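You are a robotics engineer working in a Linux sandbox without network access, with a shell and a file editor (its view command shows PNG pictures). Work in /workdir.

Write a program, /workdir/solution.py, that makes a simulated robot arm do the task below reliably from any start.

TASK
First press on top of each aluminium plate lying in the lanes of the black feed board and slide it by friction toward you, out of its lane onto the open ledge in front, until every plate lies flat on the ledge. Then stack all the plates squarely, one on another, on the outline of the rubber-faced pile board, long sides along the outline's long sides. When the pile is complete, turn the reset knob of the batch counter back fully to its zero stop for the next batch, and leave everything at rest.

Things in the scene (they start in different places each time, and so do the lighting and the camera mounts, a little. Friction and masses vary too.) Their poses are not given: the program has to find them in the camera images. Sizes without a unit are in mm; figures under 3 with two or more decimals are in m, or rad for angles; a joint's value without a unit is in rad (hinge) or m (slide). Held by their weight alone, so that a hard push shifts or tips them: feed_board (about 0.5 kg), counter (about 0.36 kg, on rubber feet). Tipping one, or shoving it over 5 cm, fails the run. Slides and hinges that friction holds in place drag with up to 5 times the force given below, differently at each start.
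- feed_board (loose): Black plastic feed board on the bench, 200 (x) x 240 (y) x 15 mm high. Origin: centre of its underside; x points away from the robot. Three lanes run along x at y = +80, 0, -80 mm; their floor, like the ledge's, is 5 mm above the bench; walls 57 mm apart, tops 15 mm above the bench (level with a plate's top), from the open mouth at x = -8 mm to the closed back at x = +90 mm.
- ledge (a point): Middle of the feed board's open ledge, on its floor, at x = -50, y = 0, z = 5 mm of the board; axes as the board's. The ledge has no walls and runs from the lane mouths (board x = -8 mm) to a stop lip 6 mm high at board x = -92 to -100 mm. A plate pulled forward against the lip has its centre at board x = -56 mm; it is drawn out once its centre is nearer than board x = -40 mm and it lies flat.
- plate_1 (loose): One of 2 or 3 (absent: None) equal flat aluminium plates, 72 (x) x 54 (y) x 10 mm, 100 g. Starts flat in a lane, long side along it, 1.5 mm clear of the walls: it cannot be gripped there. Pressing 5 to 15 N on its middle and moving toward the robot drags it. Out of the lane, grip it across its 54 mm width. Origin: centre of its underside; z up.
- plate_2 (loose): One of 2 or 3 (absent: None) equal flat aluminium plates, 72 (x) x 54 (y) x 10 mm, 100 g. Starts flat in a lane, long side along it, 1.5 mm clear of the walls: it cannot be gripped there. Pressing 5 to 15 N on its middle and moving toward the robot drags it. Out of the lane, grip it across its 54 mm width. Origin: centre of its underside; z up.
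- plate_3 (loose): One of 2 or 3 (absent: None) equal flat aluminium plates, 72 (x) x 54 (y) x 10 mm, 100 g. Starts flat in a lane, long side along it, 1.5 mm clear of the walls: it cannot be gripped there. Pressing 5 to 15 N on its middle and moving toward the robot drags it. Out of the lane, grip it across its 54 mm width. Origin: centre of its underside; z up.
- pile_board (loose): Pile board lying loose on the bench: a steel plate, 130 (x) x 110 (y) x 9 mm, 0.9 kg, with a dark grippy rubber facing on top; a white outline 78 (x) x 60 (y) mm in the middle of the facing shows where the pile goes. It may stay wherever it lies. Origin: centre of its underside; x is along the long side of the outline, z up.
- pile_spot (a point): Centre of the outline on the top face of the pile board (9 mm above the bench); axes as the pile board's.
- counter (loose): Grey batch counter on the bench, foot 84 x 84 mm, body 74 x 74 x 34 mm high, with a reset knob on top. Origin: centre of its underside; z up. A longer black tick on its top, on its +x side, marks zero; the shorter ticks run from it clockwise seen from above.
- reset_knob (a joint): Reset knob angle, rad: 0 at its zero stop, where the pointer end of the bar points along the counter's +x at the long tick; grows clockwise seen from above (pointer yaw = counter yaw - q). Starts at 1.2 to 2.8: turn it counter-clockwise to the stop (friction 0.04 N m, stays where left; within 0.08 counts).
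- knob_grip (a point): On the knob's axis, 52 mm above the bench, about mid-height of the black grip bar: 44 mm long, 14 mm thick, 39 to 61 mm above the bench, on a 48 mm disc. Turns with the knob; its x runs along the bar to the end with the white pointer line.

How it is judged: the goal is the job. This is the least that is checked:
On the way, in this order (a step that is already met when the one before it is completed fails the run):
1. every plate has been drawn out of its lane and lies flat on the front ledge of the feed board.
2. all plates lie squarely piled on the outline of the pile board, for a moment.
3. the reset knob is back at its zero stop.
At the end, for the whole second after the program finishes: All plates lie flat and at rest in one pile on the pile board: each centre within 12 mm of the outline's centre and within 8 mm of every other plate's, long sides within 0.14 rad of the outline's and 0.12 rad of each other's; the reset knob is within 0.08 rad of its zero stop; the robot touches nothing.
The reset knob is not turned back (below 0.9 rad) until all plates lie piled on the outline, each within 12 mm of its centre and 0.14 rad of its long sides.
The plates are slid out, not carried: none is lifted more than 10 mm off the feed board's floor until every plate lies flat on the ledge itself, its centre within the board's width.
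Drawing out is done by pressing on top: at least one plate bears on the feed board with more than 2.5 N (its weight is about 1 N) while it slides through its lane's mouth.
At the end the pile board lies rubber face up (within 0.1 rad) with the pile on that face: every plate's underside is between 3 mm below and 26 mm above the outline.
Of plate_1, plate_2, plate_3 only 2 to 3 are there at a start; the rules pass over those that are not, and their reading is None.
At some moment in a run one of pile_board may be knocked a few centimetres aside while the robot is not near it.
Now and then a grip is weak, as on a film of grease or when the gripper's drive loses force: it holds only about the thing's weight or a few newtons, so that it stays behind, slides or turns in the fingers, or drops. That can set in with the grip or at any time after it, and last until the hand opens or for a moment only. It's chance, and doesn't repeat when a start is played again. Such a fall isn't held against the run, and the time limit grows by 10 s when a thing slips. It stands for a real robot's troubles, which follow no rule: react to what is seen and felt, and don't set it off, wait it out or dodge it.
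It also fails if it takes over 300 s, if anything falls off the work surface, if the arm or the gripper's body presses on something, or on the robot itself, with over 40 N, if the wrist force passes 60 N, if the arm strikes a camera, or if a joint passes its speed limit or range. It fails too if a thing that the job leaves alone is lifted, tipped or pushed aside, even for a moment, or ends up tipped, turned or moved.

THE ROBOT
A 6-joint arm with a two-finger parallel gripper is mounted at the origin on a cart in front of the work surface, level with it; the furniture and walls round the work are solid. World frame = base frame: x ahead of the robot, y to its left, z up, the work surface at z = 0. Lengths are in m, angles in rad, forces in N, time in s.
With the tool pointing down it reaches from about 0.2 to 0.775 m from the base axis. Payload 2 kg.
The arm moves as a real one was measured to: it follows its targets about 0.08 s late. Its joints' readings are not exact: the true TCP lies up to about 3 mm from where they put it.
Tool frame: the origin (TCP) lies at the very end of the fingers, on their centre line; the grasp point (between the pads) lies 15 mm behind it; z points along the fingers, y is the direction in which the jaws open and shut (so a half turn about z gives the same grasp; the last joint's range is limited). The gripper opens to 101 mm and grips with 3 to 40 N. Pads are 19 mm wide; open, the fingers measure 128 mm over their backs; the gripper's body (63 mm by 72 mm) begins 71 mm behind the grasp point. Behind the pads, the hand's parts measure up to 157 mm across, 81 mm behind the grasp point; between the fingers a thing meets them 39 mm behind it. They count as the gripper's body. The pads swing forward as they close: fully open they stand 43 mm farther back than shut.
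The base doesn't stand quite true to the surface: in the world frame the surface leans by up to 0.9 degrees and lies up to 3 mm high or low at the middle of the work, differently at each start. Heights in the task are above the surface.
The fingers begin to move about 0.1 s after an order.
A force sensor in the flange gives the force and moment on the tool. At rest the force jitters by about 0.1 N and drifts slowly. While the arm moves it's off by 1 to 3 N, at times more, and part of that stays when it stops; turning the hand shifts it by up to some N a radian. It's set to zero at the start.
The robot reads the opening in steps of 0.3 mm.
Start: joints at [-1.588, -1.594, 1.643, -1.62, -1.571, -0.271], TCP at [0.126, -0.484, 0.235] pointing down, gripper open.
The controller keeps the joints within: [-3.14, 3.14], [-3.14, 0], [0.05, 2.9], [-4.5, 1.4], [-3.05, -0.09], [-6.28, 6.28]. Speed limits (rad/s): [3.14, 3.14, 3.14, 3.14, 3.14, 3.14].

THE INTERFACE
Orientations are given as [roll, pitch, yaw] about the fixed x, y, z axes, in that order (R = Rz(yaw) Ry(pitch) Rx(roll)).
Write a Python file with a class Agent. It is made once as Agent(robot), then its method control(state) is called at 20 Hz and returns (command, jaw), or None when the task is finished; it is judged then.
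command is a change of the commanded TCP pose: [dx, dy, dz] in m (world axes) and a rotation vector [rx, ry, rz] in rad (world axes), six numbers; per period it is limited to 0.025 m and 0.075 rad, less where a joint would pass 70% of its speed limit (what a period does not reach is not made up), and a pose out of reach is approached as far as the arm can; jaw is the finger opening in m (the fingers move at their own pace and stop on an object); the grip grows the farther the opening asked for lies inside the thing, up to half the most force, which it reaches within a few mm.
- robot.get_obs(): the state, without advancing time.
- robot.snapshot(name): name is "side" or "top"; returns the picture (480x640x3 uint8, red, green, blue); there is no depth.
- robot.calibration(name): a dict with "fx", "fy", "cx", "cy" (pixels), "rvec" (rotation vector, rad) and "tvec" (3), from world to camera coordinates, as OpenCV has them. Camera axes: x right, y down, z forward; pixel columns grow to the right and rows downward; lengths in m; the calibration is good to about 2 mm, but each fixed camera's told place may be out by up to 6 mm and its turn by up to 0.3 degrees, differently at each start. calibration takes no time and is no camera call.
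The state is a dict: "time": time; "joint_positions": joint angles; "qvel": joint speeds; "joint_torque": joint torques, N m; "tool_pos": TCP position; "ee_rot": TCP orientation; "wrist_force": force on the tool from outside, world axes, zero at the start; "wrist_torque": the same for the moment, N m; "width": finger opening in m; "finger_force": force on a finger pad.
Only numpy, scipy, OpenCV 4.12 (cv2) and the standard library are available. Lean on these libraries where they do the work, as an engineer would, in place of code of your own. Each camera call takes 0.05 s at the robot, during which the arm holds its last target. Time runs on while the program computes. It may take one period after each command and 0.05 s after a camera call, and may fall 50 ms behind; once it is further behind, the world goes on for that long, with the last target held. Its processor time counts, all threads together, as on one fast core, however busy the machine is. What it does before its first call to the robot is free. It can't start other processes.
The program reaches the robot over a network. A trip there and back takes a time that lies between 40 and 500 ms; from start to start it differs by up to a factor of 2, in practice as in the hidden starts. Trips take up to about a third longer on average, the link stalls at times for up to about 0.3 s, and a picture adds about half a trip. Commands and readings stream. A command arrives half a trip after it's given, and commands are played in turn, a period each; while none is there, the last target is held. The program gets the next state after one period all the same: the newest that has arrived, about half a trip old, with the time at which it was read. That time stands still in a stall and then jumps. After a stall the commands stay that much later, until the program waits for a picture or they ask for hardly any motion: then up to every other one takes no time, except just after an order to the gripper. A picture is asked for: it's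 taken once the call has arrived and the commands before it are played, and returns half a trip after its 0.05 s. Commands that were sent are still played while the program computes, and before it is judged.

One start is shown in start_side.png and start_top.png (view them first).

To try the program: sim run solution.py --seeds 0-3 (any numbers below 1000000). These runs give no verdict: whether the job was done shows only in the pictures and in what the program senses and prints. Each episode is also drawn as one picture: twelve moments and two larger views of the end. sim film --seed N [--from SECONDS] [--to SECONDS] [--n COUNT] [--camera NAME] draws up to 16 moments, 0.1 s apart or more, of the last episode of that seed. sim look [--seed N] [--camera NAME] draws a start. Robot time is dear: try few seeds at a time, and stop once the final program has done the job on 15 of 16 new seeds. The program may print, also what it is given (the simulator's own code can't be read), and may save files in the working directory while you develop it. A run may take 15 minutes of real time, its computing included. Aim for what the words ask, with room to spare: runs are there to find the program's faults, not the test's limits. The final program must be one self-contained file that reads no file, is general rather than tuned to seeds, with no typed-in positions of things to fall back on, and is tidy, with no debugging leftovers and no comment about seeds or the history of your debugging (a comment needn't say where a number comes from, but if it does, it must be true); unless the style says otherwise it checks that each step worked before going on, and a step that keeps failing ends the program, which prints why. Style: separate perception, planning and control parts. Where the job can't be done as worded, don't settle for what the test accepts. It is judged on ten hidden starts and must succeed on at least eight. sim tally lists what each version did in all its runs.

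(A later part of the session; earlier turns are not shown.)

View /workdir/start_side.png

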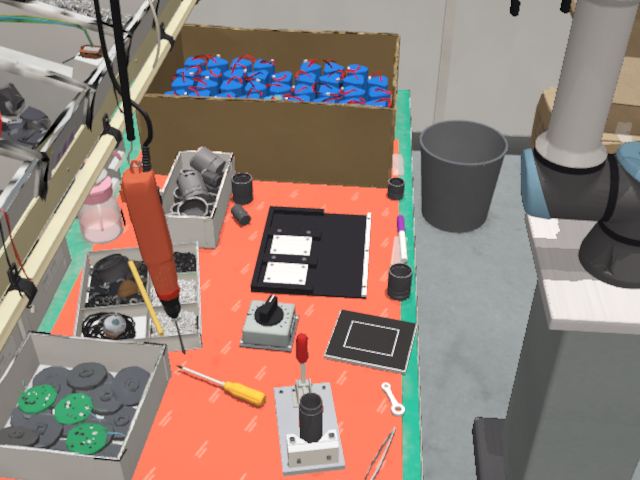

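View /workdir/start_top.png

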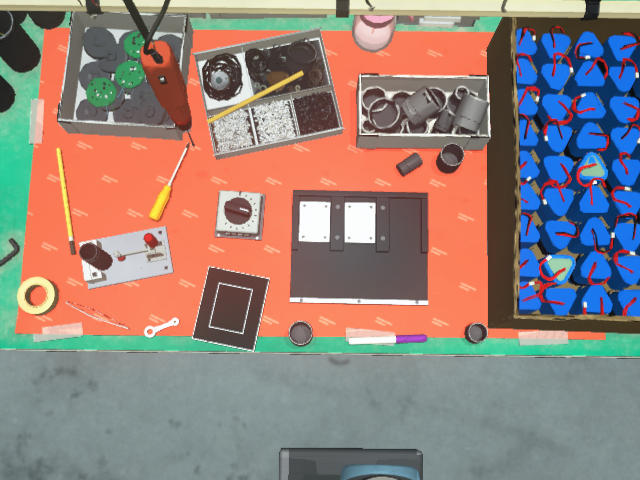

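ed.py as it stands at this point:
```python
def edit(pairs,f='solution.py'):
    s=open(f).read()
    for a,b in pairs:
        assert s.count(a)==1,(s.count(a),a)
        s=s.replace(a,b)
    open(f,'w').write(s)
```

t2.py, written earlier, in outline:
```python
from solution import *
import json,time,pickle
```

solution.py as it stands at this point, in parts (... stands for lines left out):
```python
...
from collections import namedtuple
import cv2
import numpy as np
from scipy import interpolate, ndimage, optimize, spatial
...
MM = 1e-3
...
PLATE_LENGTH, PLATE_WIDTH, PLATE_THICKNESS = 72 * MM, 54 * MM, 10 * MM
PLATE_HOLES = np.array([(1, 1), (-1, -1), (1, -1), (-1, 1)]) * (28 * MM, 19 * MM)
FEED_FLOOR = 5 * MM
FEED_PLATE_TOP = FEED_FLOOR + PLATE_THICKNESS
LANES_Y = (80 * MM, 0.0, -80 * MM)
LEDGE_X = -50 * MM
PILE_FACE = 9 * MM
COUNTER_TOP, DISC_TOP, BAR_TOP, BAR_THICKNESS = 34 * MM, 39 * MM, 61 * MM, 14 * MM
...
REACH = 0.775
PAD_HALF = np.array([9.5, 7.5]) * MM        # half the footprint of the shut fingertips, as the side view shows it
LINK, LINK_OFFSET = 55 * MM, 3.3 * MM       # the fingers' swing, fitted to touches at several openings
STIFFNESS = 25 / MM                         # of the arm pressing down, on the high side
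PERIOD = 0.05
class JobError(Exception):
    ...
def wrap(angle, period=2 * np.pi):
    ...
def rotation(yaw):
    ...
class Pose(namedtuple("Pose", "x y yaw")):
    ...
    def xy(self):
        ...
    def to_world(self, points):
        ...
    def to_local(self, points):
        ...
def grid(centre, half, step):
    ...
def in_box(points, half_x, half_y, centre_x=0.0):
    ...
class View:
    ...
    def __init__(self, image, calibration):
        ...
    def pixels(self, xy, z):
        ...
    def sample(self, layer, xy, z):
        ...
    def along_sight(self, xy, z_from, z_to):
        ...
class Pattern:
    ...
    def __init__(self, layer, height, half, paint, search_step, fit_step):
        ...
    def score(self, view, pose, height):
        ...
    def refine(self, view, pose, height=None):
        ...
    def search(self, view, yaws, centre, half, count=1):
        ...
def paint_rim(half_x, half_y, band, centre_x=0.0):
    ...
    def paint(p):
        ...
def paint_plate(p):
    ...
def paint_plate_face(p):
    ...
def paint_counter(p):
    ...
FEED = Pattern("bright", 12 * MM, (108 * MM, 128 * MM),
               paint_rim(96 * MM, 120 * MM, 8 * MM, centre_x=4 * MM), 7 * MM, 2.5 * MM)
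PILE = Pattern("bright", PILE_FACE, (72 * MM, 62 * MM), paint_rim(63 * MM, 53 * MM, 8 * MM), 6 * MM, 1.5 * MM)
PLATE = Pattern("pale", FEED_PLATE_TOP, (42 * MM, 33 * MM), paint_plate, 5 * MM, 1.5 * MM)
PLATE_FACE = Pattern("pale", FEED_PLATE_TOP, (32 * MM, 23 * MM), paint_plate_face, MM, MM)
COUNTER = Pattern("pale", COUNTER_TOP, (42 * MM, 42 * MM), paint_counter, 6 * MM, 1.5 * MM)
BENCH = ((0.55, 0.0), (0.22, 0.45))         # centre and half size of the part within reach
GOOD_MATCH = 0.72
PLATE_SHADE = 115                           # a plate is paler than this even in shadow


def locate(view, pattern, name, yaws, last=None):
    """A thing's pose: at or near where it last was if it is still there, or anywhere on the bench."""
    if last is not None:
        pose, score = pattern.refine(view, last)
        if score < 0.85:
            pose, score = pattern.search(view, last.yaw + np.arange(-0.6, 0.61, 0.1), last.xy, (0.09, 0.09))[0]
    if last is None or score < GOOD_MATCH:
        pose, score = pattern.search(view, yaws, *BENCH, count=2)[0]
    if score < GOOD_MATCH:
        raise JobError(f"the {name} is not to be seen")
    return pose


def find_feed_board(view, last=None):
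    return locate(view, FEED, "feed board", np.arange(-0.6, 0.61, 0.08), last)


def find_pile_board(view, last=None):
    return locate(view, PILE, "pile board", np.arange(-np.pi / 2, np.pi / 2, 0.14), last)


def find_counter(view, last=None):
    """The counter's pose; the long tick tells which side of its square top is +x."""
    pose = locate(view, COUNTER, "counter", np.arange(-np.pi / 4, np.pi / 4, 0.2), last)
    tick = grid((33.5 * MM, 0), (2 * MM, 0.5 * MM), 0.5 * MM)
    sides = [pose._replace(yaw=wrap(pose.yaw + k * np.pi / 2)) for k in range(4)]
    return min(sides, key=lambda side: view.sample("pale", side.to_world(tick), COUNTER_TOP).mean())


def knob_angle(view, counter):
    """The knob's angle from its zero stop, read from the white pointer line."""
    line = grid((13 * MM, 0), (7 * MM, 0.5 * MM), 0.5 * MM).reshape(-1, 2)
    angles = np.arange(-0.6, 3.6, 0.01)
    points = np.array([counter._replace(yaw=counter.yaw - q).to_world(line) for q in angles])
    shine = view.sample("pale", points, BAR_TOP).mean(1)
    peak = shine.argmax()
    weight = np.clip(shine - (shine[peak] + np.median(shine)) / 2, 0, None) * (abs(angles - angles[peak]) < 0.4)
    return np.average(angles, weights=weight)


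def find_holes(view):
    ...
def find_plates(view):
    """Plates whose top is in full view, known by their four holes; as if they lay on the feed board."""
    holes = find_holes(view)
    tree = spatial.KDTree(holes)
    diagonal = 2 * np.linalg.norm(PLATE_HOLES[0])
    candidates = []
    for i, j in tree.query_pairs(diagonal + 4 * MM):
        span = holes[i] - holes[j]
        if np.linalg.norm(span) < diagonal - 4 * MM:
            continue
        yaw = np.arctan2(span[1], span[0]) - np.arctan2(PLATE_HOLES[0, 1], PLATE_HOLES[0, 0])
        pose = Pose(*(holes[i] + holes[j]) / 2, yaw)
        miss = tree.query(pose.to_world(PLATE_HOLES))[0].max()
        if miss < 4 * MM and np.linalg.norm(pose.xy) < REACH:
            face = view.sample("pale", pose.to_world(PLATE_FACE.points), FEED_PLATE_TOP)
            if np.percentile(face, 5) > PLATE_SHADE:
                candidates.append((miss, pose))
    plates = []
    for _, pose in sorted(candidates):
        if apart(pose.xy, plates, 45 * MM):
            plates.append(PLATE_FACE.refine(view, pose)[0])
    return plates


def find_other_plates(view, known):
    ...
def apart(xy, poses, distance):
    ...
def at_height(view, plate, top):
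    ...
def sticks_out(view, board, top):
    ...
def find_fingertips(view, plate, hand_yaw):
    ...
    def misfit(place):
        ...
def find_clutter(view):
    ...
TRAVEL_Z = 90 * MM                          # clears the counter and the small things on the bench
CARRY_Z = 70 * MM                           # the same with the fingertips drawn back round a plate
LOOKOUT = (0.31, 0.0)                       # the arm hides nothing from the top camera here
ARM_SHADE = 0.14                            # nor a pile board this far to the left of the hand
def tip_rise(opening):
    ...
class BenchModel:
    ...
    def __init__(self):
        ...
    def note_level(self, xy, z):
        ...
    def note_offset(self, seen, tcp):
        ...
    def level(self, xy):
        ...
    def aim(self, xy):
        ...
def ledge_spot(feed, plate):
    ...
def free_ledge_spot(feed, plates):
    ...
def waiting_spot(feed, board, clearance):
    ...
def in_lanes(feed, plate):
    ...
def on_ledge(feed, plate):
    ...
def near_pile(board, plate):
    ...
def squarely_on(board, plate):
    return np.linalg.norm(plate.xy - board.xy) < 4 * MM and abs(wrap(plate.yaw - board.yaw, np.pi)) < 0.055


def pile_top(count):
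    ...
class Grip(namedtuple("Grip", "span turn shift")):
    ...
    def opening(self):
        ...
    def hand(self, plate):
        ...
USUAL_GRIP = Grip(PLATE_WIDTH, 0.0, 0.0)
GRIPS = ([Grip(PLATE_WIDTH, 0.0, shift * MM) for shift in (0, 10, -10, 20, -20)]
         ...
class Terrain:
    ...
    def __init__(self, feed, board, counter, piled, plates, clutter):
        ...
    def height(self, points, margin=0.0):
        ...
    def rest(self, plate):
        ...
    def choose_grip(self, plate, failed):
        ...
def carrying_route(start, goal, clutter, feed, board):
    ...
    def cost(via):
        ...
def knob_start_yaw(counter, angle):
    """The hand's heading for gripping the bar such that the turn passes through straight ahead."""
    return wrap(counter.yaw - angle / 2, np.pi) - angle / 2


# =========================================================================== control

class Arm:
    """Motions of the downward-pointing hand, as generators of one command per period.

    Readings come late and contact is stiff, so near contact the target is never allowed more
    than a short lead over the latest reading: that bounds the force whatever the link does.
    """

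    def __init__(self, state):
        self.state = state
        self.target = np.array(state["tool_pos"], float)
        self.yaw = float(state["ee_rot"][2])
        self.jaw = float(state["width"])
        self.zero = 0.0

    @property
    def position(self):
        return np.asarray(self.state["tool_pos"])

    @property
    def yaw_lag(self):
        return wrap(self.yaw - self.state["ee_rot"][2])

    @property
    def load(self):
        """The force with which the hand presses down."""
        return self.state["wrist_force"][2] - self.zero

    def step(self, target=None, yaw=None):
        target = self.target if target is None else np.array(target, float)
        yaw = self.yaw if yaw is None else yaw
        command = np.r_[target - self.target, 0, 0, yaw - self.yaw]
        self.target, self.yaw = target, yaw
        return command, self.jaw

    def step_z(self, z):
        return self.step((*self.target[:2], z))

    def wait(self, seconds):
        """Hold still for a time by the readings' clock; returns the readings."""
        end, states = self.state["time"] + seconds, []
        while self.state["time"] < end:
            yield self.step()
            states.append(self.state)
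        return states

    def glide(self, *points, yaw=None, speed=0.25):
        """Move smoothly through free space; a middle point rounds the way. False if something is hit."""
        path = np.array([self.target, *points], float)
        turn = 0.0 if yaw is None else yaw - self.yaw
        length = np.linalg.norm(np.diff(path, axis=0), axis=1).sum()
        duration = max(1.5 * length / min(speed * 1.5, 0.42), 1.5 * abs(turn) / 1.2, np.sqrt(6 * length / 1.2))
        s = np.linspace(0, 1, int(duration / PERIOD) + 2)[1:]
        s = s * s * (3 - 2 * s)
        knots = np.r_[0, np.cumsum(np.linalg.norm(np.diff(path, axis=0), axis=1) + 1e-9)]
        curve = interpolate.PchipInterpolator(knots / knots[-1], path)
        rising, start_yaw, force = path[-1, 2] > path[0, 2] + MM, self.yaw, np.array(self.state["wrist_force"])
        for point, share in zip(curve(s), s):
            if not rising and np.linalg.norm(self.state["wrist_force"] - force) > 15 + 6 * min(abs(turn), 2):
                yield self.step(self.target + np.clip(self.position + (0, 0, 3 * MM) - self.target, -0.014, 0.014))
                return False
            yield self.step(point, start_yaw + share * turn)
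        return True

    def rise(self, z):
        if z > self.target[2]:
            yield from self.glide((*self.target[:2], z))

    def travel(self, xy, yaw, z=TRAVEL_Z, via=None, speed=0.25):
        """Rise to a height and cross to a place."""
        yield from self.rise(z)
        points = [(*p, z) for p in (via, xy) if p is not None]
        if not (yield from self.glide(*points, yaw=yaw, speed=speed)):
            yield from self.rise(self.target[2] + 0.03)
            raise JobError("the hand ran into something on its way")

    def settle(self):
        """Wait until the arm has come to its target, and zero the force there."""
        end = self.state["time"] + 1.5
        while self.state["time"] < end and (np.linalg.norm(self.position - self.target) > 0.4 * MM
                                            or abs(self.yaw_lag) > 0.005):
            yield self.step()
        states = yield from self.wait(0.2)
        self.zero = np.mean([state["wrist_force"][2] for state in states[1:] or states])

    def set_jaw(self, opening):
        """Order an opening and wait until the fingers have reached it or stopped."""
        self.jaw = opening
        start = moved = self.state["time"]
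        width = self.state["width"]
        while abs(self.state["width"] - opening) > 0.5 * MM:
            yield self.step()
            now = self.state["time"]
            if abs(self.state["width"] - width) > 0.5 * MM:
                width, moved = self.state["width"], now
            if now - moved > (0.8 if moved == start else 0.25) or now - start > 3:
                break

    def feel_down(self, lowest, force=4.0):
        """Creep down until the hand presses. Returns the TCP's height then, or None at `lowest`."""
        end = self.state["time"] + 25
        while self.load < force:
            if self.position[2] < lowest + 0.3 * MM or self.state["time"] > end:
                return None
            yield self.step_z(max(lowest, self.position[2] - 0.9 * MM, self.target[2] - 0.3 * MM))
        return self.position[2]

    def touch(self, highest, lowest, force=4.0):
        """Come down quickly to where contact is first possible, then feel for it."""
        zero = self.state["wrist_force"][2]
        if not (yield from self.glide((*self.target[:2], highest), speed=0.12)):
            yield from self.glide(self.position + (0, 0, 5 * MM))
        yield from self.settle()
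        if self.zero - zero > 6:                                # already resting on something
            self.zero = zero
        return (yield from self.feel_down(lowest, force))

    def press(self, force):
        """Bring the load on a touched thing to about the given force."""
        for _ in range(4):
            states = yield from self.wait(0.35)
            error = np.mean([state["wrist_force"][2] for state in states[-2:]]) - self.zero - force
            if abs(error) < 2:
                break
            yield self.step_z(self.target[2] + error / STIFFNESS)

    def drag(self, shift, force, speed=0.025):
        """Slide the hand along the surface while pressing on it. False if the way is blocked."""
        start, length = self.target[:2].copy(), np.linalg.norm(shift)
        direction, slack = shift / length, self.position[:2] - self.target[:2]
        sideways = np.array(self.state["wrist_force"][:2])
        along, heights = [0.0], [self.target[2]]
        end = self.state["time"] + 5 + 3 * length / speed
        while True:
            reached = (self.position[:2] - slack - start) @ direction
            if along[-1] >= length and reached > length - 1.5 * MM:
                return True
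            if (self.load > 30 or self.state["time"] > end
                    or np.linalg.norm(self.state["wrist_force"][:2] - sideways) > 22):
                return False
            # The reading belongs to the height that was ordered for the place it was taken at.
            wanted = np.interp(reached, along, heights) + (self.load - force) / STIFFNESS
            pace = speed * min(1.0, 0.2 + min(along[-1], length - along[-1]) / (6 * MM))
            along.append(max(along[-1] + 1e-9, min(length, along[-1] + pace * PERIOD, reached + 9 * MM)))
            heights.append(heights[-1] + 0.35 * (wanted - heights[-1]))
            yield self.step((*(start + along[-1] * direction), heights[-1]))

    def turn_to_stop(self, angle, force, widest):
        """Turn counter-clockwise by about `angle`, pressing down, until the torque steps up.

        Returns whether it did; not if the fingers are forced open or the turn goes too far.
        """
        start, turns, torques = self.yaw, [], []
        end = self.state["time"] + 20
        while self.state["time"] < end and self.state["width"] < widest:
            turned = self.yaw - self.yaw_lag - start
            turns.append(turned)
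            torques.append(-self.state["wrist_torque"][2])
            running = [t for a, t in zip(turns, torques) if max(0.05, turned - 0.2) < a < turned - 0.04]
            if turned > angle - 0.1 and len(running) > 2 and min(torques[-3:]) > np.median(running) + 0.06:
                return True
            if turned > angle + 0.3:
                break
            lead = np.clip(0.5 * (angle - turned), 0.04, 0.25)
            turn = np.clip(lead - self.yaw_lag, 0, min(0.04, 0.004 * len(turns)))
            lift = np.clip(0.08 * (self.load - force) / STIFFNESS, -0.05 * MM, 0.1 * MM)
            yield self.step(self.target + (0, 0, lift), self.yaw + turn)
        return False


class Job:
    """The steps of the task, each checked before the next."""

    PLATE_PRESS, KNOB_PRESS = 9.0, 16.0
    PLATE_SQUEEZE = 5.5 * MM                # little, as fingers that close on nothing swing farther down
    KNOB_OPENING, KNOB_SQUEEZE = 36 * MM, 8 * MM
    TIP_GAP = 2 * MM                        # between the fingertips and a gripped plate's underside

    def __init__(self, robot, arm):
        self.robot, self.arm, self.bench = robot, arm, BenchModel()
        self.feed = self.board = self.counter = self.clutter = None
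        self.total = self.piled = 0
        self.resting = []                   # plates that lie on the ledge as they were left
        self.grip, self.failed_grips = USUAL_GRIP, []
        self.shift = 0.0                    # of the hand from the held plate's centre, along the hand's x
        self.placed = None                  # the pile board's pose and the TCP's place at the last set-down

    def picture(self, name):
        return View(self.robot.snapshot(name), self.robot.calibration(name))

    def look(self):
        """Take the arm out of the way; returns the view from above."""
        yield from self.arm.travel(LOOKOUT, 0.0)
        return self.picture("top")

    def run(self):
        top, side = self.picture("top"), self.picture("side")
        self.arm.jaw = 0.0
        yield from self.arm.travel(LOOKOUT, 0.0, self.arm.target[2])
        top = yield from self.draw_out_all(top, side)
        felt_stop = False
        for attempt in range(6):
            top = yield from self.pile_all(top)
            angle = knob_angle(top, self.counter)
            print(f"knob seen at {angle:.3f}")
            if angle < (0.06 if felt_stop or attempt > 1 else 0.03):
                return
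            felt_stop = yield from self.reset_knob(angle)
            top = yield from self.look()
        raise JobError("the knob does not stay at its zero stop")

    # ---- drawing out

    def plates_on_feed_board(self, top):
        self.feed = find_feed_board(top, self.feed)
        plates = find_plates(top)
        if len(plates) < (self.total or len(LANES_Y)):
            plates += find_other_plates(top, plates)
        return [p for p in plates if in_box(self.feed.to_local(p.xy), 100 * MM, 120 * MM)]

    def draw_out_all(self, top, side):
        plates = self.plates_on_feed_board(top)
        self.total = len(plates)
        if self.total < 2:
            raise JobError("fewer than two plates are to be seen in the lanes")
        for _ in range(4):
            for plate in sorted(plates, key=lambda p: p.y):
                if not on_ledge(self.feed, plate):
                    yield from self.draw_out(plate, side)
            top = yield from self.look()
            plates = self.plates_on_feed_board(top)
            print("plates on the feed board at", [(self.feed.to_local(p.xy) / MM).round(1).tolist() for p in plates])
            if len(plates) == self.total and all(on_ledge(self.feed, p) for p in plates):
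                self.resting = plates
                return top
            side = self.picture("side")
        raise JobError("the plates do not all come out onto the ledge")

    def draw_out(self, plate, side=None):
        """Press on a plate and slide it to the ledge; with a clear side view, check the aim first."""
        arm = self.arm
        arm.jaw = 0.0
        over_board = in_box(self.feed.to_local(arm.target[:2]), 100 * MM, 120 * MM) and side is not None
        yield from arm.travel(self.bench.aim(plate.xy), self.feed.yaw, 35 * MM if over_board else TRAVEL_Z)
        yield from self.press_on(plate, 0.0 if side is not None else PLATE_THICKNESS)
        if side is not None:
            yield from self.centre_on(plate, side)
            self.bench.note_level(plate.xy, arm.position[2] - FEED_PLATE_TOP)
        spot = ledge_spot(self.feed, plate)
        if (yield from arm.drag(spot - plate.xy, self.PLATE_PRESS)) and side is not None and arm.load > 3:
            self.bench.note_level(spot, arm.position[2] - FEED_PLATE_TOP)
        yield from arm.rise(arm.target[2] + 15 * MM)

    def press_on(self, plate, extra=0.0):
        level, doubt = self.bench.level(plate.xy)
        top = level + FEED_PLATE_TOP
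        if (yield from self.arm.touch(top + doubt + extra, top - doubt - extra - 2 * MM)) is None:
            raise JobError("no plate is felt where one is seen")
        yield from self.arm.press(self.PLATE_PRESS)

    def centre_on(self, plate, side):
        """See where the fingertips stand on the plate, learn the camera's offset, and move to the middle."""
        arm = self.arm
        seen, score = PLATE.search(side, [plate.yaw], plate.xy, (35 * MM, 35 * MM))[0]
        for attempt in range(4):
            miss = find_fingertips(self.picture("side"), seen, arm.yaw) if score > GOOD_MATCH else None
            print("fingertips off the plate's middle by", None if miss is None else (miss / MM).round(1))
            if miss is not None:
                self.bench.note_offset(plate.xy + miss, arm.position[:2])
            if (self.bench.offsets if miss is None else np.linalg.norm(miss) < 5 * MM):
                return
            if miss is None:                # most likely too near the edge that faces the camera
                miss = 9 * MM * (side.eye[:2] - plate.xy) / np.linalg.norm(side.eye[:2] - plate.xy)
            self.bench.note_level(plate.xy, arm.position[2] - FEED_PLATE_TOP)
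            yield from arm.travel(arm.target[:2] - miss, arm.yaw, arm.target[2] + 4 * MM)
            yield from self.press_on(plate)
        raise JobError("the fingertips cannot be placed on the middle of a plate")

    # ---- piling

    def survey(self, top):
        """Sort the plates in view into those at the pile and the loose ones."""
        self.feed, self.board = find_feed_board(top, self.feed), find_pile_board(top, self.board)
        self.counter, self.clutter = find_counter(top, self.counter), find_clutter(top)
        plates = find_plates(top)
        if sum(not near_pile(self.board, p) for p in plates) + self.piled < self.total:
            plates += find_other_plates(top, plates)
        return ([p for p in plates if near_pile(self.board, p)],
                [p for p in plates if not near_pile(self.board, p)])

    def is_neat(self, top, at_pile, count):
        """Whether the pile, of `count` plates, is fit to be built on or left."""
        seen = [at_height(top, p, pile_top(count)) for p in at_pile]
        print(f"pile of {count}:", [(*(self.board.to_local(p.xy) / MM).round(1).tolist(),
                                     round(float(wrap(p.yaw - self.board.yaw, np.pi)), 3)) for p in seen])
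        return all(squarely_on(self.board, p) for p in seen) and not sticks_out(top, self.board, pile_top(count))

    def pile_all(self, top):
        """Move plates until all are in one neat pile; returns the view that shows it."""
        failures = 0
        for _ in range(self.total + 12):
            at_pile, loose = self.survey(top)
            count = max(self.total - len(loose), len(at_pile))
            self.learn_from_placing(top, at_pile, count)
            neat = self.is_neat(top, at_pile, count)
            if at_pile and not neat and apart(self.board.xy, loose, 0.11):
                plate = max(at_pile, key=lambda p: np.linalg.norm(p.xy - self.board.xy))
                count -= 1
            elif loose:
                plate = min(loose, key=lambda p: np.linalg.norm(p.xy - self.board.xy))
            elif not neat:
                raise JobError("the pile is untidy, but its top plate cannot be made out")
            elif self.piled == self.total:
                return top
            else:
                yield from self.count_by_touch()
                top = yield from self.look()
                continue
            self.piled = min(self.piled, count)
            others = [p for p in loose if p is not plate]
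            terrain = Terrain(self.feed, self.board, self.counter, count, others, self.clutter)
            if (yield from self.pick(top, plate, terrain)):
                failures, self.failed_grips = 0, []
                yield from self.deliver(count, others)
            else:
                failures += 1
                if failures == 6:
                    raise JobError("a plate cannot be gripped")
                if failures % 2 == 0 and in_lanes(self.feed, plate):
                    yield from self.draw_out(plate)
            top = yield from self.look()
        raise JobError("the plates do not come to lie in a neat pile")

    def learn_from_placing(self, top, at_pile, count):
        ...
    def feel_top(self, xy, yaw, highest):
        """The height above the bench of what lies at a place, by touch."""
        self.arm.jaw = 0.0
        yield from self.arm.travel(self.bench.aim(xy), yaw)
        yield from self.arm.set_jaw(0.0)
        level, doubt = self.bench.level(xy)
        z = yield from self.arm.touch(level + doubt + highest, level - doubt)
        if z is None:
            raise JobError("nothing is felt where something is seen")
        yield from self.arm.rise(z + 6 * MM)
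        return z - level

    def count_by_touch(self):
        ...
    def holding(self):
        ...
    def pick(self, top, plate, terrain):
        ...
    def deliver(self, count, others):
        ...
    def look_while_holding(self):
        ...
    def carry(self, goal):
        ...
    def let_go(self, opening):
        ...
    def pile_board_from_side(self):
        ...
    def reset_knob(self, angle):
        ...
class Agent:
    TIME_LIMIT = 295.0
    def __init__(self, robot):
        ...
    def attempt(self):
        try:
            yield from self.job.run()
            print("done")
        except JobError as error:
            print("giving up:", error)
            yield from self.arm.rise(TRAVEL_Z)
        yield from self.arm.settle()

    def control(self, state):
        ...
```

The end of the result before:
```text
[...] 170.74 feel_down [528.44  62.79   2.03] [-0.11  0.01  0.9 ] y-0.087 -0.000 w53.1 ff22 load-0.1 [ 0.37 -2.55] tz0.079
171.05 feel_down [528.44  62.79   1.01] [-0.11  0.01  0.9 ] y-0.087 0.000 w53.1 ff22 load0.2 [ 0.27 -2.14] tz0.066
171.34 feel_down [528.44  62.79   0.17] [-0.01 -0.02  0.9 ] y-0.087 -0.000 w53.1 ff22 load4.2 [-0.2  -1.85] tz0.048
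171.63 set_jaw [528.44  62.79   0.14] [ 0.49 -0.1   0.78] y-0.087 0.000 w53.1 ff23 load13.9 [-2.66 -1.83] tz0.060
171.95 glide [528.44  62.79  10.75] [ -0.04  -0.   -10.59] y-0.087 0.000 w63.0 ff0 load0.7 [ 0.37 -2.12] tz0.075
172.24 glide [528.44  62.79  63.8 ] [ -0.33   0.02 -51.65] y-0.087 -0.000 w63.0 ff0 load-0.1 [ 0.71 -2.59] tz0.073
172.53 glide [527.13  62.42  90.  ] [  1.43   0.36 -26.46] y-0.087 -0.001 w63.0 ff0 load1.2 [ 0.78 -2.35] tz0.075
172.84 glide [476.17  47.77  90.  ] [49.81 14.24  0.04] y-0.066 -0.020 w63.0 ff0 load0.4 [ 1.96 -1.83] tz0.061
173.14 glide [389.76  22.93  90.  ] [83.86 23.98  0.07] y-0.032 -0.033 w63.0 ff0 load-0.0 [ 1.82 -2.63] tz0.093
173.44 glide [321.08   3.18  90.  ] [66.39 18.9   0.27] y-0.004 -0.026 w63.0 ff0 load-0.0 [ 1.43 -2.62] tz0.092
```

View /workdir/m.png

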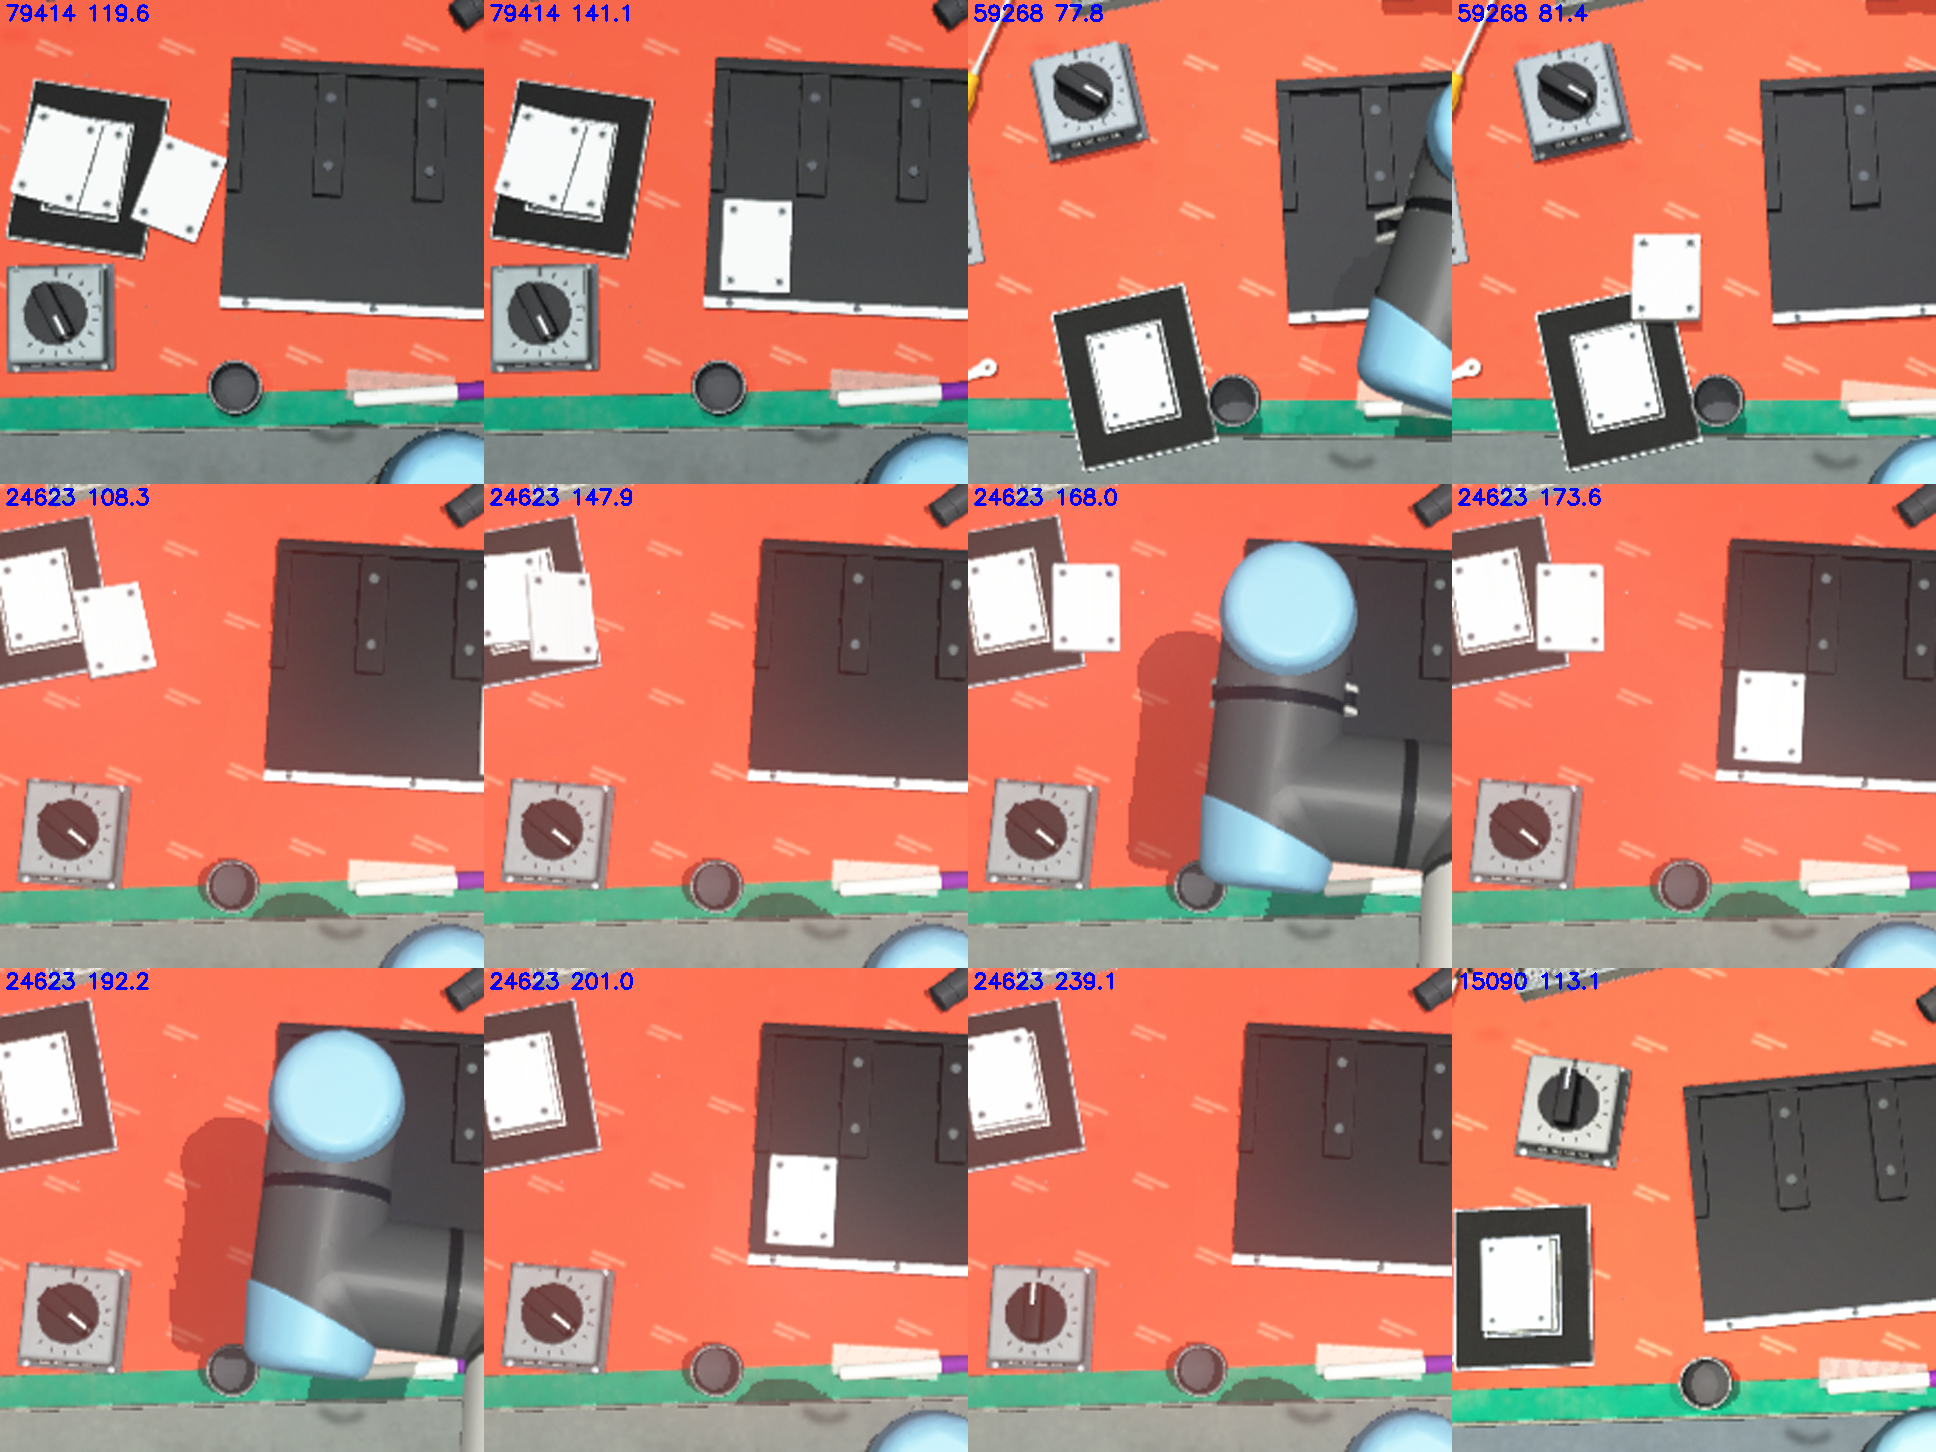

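```bash
cd /workdir; python3 - <<'E'
from ed import edit
s=open('solution.py').read()
def between(a,b): i=s.index(a); return s[i:s.index(b,i)]
edit([
(between('def locate(','def find_feed_board'),'''def locate(view, pattern, name, yaws, last=None):
    """A thing's pose: at or near where it last was if it is still there, or anywhere on the bench."""
    if last is not None:
        matches = [pattern.refine(view, last)]
        if matches[0][1] < 0.85:
            matches += pattern.search(view, last.yaw + np.arange(-0.6, 0.61, 0.1), last.xy, (0.09, 0.09))
        pose, score = max(matches, key=lambda match: match[1])
        if score > FAIR_MATCH:
            return pose
    pose, score = pattern.search(view, yaws, *BENCH, count=2)[0]
    if score < GOOD_MATCH:
        raise JobError(f"the {name} is not to be seen")
    return pose


'''),
('GOOD_MATCH = 0.72\n','GOOD_MATCH, FAIR_MATCH = 0.72, 0.58         # a fair match will do for a thing that may be partly covered\n'),
(between('''    tick = grid((33.5''','def knob_angle'),'''    sides = [pose._replace(yaw=pose.yaw + k * np.pi / 2) for k in range(4)]
    if last is not None:
        return min(sides, key=lambda side: abs(wrap(side.yaw - last.yaw)))
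    return max(sides, key=lambda side: tick_depth(view, side))


def tick_depth(view, side):
    """How much darker the place of the long tick is than the face on both sides of it."""
    strips = [grid((33.5 * MM, y * MM), (2 * MM, 0.5 * MM), 0.5 * MM) for y in (0, 4, -4)]
    tick, *flanks = [view.sample("pale", side.to_world(strip), COUNTER_TOP).mean() for strip in strips]
    return 1 - tick / min(flanks)


'''),
('''        if miss < 4 * MM and''','''        if miss < 6 * MM and'''),
('''            if np.percentile(face, 5) > PLATE_SHADE:
                candidates.append((miss, pose))
''','''            if np.percentile(face, 5) > PLATE_SHADE:
                blemish = np.mean(abs(face - np.median(face))[PLATE_FACE.shades == 1])
                candidates.append((blemish, pose))      # holes of two plates have a seam between them
'''),
('''        end = self.state["time"] + 25
        while self.load < force:
            if self.position[2] < lowest + 0.3 * MM or self.state["time"] > end:
                return None
            yield self.step_z(max(lowest, self.position[2] - 0.9 * MM, self.target[2] - 0.3 * MM))
        return self.position[2]
''','''        height, since = self.position[2], self.state["time"]
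        while self.load < force:
            if self.position[2] < height - 0.15 * MM:
                height, since = self.position[2], self.state["time"]
            stuck = self.state["time"] - since
            if self.position[2] < lowest + 0.3 * MM:
                return None
            if stuck > 3:
                break
            lead = np.interp(stuck, (0.7, 2.0), (0.9 * MM, 1.6 * MM))
            yield self.step_z(max(lowest, self.position[2] - lead, self.target[2] - 0.3 * MM))
        return self.position[2]
'''),
('''        rising, start_yaw, force = path[-1, 2] > path[0, 2] + MM, self.yaw, np.array(self.state["wrist_force"])
        for point, share in zip(curve(s), s):
            if not rising and np.linalg.norm(self.state["wrist_force"] - force) > 15 + 6 * min(abs(turn), 2):
''','''        rising, start_yaw = path[-1, 2] > path[0, 2] + MM, self.yaw
        # The newest reading may still be from a contact, and the sensor's zero shifts as the hand turns.
        free = np.array([self.rest_force, self.state["wrist_force"]])
        limit = 15 + 6 * min(abs(turn) + abs(self.yaw - self.rest_yaw), 2)
        for point, share in zip(curve(s), s):
            if not rising and np.linalg.norm(self.state["wrist_force"] - free, axis=1).min() > limit:
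'''),
('''        self.zero = 0.0
''','''        self.rest_force, self.rest_yaw = np.array(state["wrist_force"], float), self.yaw
'''),
('''        return self.state["wrist_force"][2] - self.zero''','''        return self.state["wrist_force"][2] - self.rest_force[2]'''),
('''        self.zero = np.mean([state["wrist_force"][2] for state in states[1:] or states])
''','''        self.rest_force = np.mean([state["wrist_force"] for state in states[1:] or states], 0)
        self.rest_yaw = self.yaw
'''),
('''        if self.zero - zero > 6:                                # already resting on something
            self.zero = zero
''','''        if self.rest_force[2] - zero > 6:                       # already resting on something
            self.rest_force[2] = zero
'''),
('states[-2:]]) - self.zero - force','states[-2:]]) - self.rest_force[2] - force'),
('< 4 * MM and abs(wrap(plate.yaw - board.yaw, np.pi)) < 0.055','< 3.5 * MM and abs(wrap(plate.yaw - board.yaw, np.pi)) < 0.05'),
(between('''        for _ in range(4):
            for plate in sorted(plates''','''    def press_on'''),'''        for attempt in range(4):
            for plate in sorted(plates, key=lambda p: p.y):
                if on_ledge(self.feed, plate):
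                    continue
                yield from self.press_on(plate)
                between_walls = self.feed.to_local(plate.xy)[0] > 25 * MM
                if between_walls and not (yield from self.centre_on(plate, side)) and attempt == 0:
                    print("a plate is not where it was seen: looking again")
                    break
                self.bench.note_level(plate.xy, self.arm.position[2] - FEED_PLATE_TOP)
                yield from self.slide_to_ledge(plate)
            top = yield from self.look()
            plates = self.plates_on_feed_board(top)
            if len(plates) == self.total and all(on_ledge(self.feed, p) for p in plates):
                print(f"{self.total} plates lie on the ledge")
                self.resting = plates
                return top
            side = self.picture("side")
        raise JobError("the plates do not all come out onto the ledge")

    def slide_to_ledge(self, plate):
        """Drag the plate that the hand presses on to the ledge in front of its lane."""
        arm, spot = self.arm, ledge_spot(self.feed, plate)
        arrived = yield from arm.drag(spot - plate.xy, self.PLATE_PRESS)
        level, (expected, doubt) = arm.position[2] - FEED_PLATE_TOP, self.bench.level(spot)
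        if arrived and arm.load > 3 and abs(level - expected) < doubt:
            self.bench.note_level(spot, level)
        yield from arm.rise(arm.target[2] + 15 * MM)

'''),
(between('''    def press_on''','''    # ---- piling'''),'''    def press_on(self, plate, extra=0.0):
        """Put the shut fingers on a plate on the feed board; its top may be `extra` higher than usual."""
        arm = self.arm
        arm.jaw = 0.0
        over_board = in_box(self.feed.to_local(arm.target[:2]), 100 * MM, 120 * MM)
        yield from arm.travel(self.bench.aim(plate.xy), self.feed.yaw, arm.target[2] if over_board else TRAVEL_Z)
        level, doubt = self.bench.level(plate.xy)
        top = level + FEED_PLATE_TOP
        if (yield from arm.touch(top + doubt + extra, top - doubt - 2 * MM)) is None:
            raise JobError("no plate is felt where one is seen")
        yield from arm.press(self.PLATE_PRESS)

    def centre_on(self, plate, side):
        """See where the fingertips stand on the plate, learn the camera's offset, and move to the middle.

        Returns whether they were seen there.
        """
        arm = self.arm
        seen, score = PLATE.search(side, [plate.yaw], plate.xy, (35 * MM, 35 * MM))[0]
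        toward_eye = (side.eye[:2] - plate.xy) / np.linalg.norm(side.eye[:2] - plate.xy)
        for _ in range(4):
            miss = find_fingertips(self.picture("side"), seen, arm.yaw) if score > GOOD_MATCH else None
            if miss is not None:
                self.bench.note_offset(plate.xy + miss, arm.position[:2])
                if np.linalg.norm(miss) < 5 * MM:
                    return True
            elif self.bench.offsets:
                return False
            self.bench.note_level(plate.xy, arm.position[2] - FEED_PLATE_TOP)
            yield from arm.rise(arm.target[2] + 5 * MM)
            if miss is None:                # most likely too near the edge that faces the camera
                plate_aim = plate._replace(x=arm.target[0] - 8 * MM * toward_eye[0], y=arm.target[1] - 8 * MM * toward_eye[1])
            else:
                plate_aim = plate
            yield from self.press_on(plate_aim)
        raise JobError("the fingertips cannot be placed on the middle of a plate")

'''),
('''            if miss is None:                # most likely too near the edge that faces the camera
                plate_aim = plate._replace(x=arm.target[0] - 8 * MM * toward_eye[0], y=arm.target[1] - 8 * MM * toward_eye[1])
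            else:
                plate_aim = plate
            yield from self.press_on(plate_aim)
''','''            # Fingertips that cannot be made out most likely stand on the edge that faces the camera.
            yield from self.press_on(arm.target[:2] - 8 * MM * toward_eye if miss is None else plate.xy)
'''),
('def press_on(self, plate, extra=0.0):','def press_on(self, xy, extra=0.0):'),
('arm.travel(self.bench.aim(plate.xy), self.feed.yaw, arm','arm.travel(self.bench.aim(xy), self.feed.yaw, arm'),
('''        level, doubt = self.bench.level(plate.xy)
        top = level + FEED''','''        level, doubt = self.bench.level(xy)
        top = level + FEED'''),
('''                yield from self.press_on(plate)
''','''                yield from self.press_on(plate.xy)
'''),
('''                    yield from self.draw_out(plate)
''','''                    yield from self.press_on(plate.xy, extra=PLATE_THICKNESS)
                    yield from self.slide_to_ledge(plate)
'''),
(between('''        print(f"pile of {count}:"''','''        return all(squarely_on'''),''),
('''            print(f"knob seen at {angle:.3f}")
''',''),
('''else 0.03):
                return
''','''else 0.03):
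                print(f"{self.total} plates are piled and the knob is {angle:.2f} rad from its zero stop")
                return
'''),
('''            print("done")
''',''),
])
edit([('s.arm.zero','s.arm.rest_force[2]'),
('class Agent(_A):','''_n=Job.is_neat
def _is_neat(self,top,at,count):
    r=_n(self,top,at,count)
    if count or not r: print(f"pile of {count}:",[(*(self.board.to_local(p.xy)/MM).round(1).tolist(),round(float(wrap(p.yaw-self.board.yaw,np.pi)),3)) for p in [at_height(top,p,pile_top(count)) for p in at]],r)
    return r
Job.is_neat=_is_neat
class Agent(_A):''')],'wrap.txt')
E
cat > t6.py <<'E'
from solution import *
from t2 import views
import pickle,glob
V=[views(s)['top'] for s in range(20)]
for v in V:
    c=find_counter(v);print(np.round([tick_depth(v,c._replace(yaw=c.yaw+k*np.pi/2)) for k in range(4)],2),round(wrap(c.yaw),2),len(find_plates(v)),end=' | ')
print()
for f in sorted(glob.glob('logs/*.pk')):
    log,ims,cal=pickle.load(open(f,'rb'));r=[];b=None
    for t,n,im in ims:
        if n=='top':
            v=View(im,cal[n]);P=find_plates(v);b=find_pile_board(v,b);r.append(f"{t:.0f}:{len(P)}/{PILE.score(v,b,.009):.2f}")
            if '24623' in f and abs(t-147.9)<1: print([b.to_local(p.xy) for p in P])
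    print(f,*r)
E
python3 t6.py
```

```text
[ 0.46 -0.    0.08 -0.05] -0.09 2 | [ 0.44 -0.02  0.12 -0.1 ] 0.15 2 | [ 0.38 -0.    0.08 -0.26] 0.25 3 | [ 0.39 -0.01  0.09 -0.04] 0.05 2 | [ 0.34 -0.    0.08 -0.16] -0.01 3 | [ 0.35  0.01  0.11 -0.05] 0.22 3 | [ 0.39 -0.    0.1  -0.04] 0.02 2 | [ 0.3   0.    0.14 -0.17] 0.02 3 | [ 0.44 -0.    0.11 -0.05] -0.2 2 | [ 0.36 -0.    0.11 -0.05] 0.24 3 | [ 0.4   0.01  0.09 -0.04] -0.11 3 | [ 0.48  0.    0.08 -0.03] 0.04 3 | [ 0.41  0.02  0.14 -0.06] 0.25 3 | [ 0.38 -0.02  0.12 -0.05] -0.28 3 | [ 0.43 -0.    0.08 -0.06] -0.27 3 | [ 0.34 -0.03  0.11 -0.05] -0.09 2 | [ 0.47 -0.01  0.09 -0.03] -0.08 2 | [ 0.36 -0.    0.13 -0.03] 0.19 3 | [ 0.46 -0.01  0.1  -0.04] -0.22 2 | [ 0.4   0.    0.15 -0.07] 0.01 3 | 
logs/1135.pk 0:3/0.96 36:3/0.97 46:0/0.95 54:3/0.97 64:1/0.97 71:2/0.97 81:1/0.97 89:1/0.97 105:1/0.97
logs/15090.pk 0:2/0.96 25:2/0.97 33:0/0.97 37:2/0.97 53:0/0.97 62:2/0.97 70:1/0.97 74:2/0.82 91:1/0.96 97:1/0.97 113:1/0.97
logs/23259.pk 0:3/0.97 34:3/0.97 44:3/0.97 58:0/0.97 66:3/0.97 74:1/0.97 82:2/0.97 90:1/0.97 99:1/0.97 115:1/0.97
[array([-0.01900006, -0.03159042])]
logs/24623.pk 0:3/0.98 33:3/0.98 42:0/0.98 45:3/0.98 60:0/0.98 69:3/0.98 77:1/0.98 108:3/0.80 127:1/0.98 135:2/0.98 143:1/0.98 148:1/0.82 168:2/0.81 174:3/0.81 192:1/0.98 201:2/0.98 215:1/0.98 224:1/0.98 239:1/0.98
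logs/398.pk 0:2/0.98 26:2/0.98 35:0/0.97 44:2/0.97 53:1/0.97 68:1/0.97 84:1/0.98
logs/4427.pk 0:2/0.94 26:2/0.94 35:0/0.94 43:2/0.96 58:0/0.96 65:2/0.96 79:1/0.96 86:1/0.96 104:1/0.96
logs/56903.pk 0:3/0.94 36:3/0.94 45:0/0.94 53:3/0.93 61:1/0.93 69:2/0.93 77:1/0.94 86:1/0.93 100:1/0.93
logs/59268.pk 0:3/0.91 35:3/0.91 43:0/0.84 46:3/0.84 61:1/0.84 70:3/0.84 78:1/0.84 81:3/0.69
logs/71308.pk 0:2/0.97 27:2/0.97 35:1/0.97 44:2/0.97 51:1/0.98 60:1/0.97 75:1/0.97
logs/79414.pk 0:3/0.97 36:3/0.97 46:0/0.97 49:3/0.97 64:0/0.97 72:3/0.97 81:1/0.97 84:3/0.88 100:1/0.97 107:2/0.97 115:1/0.97 120:2/0.74 135:1/0.82 141:2/0.82 158:1/0.97 166:2/0.97 176:1/0.97 183:1/0.97 201:1/0.97
```

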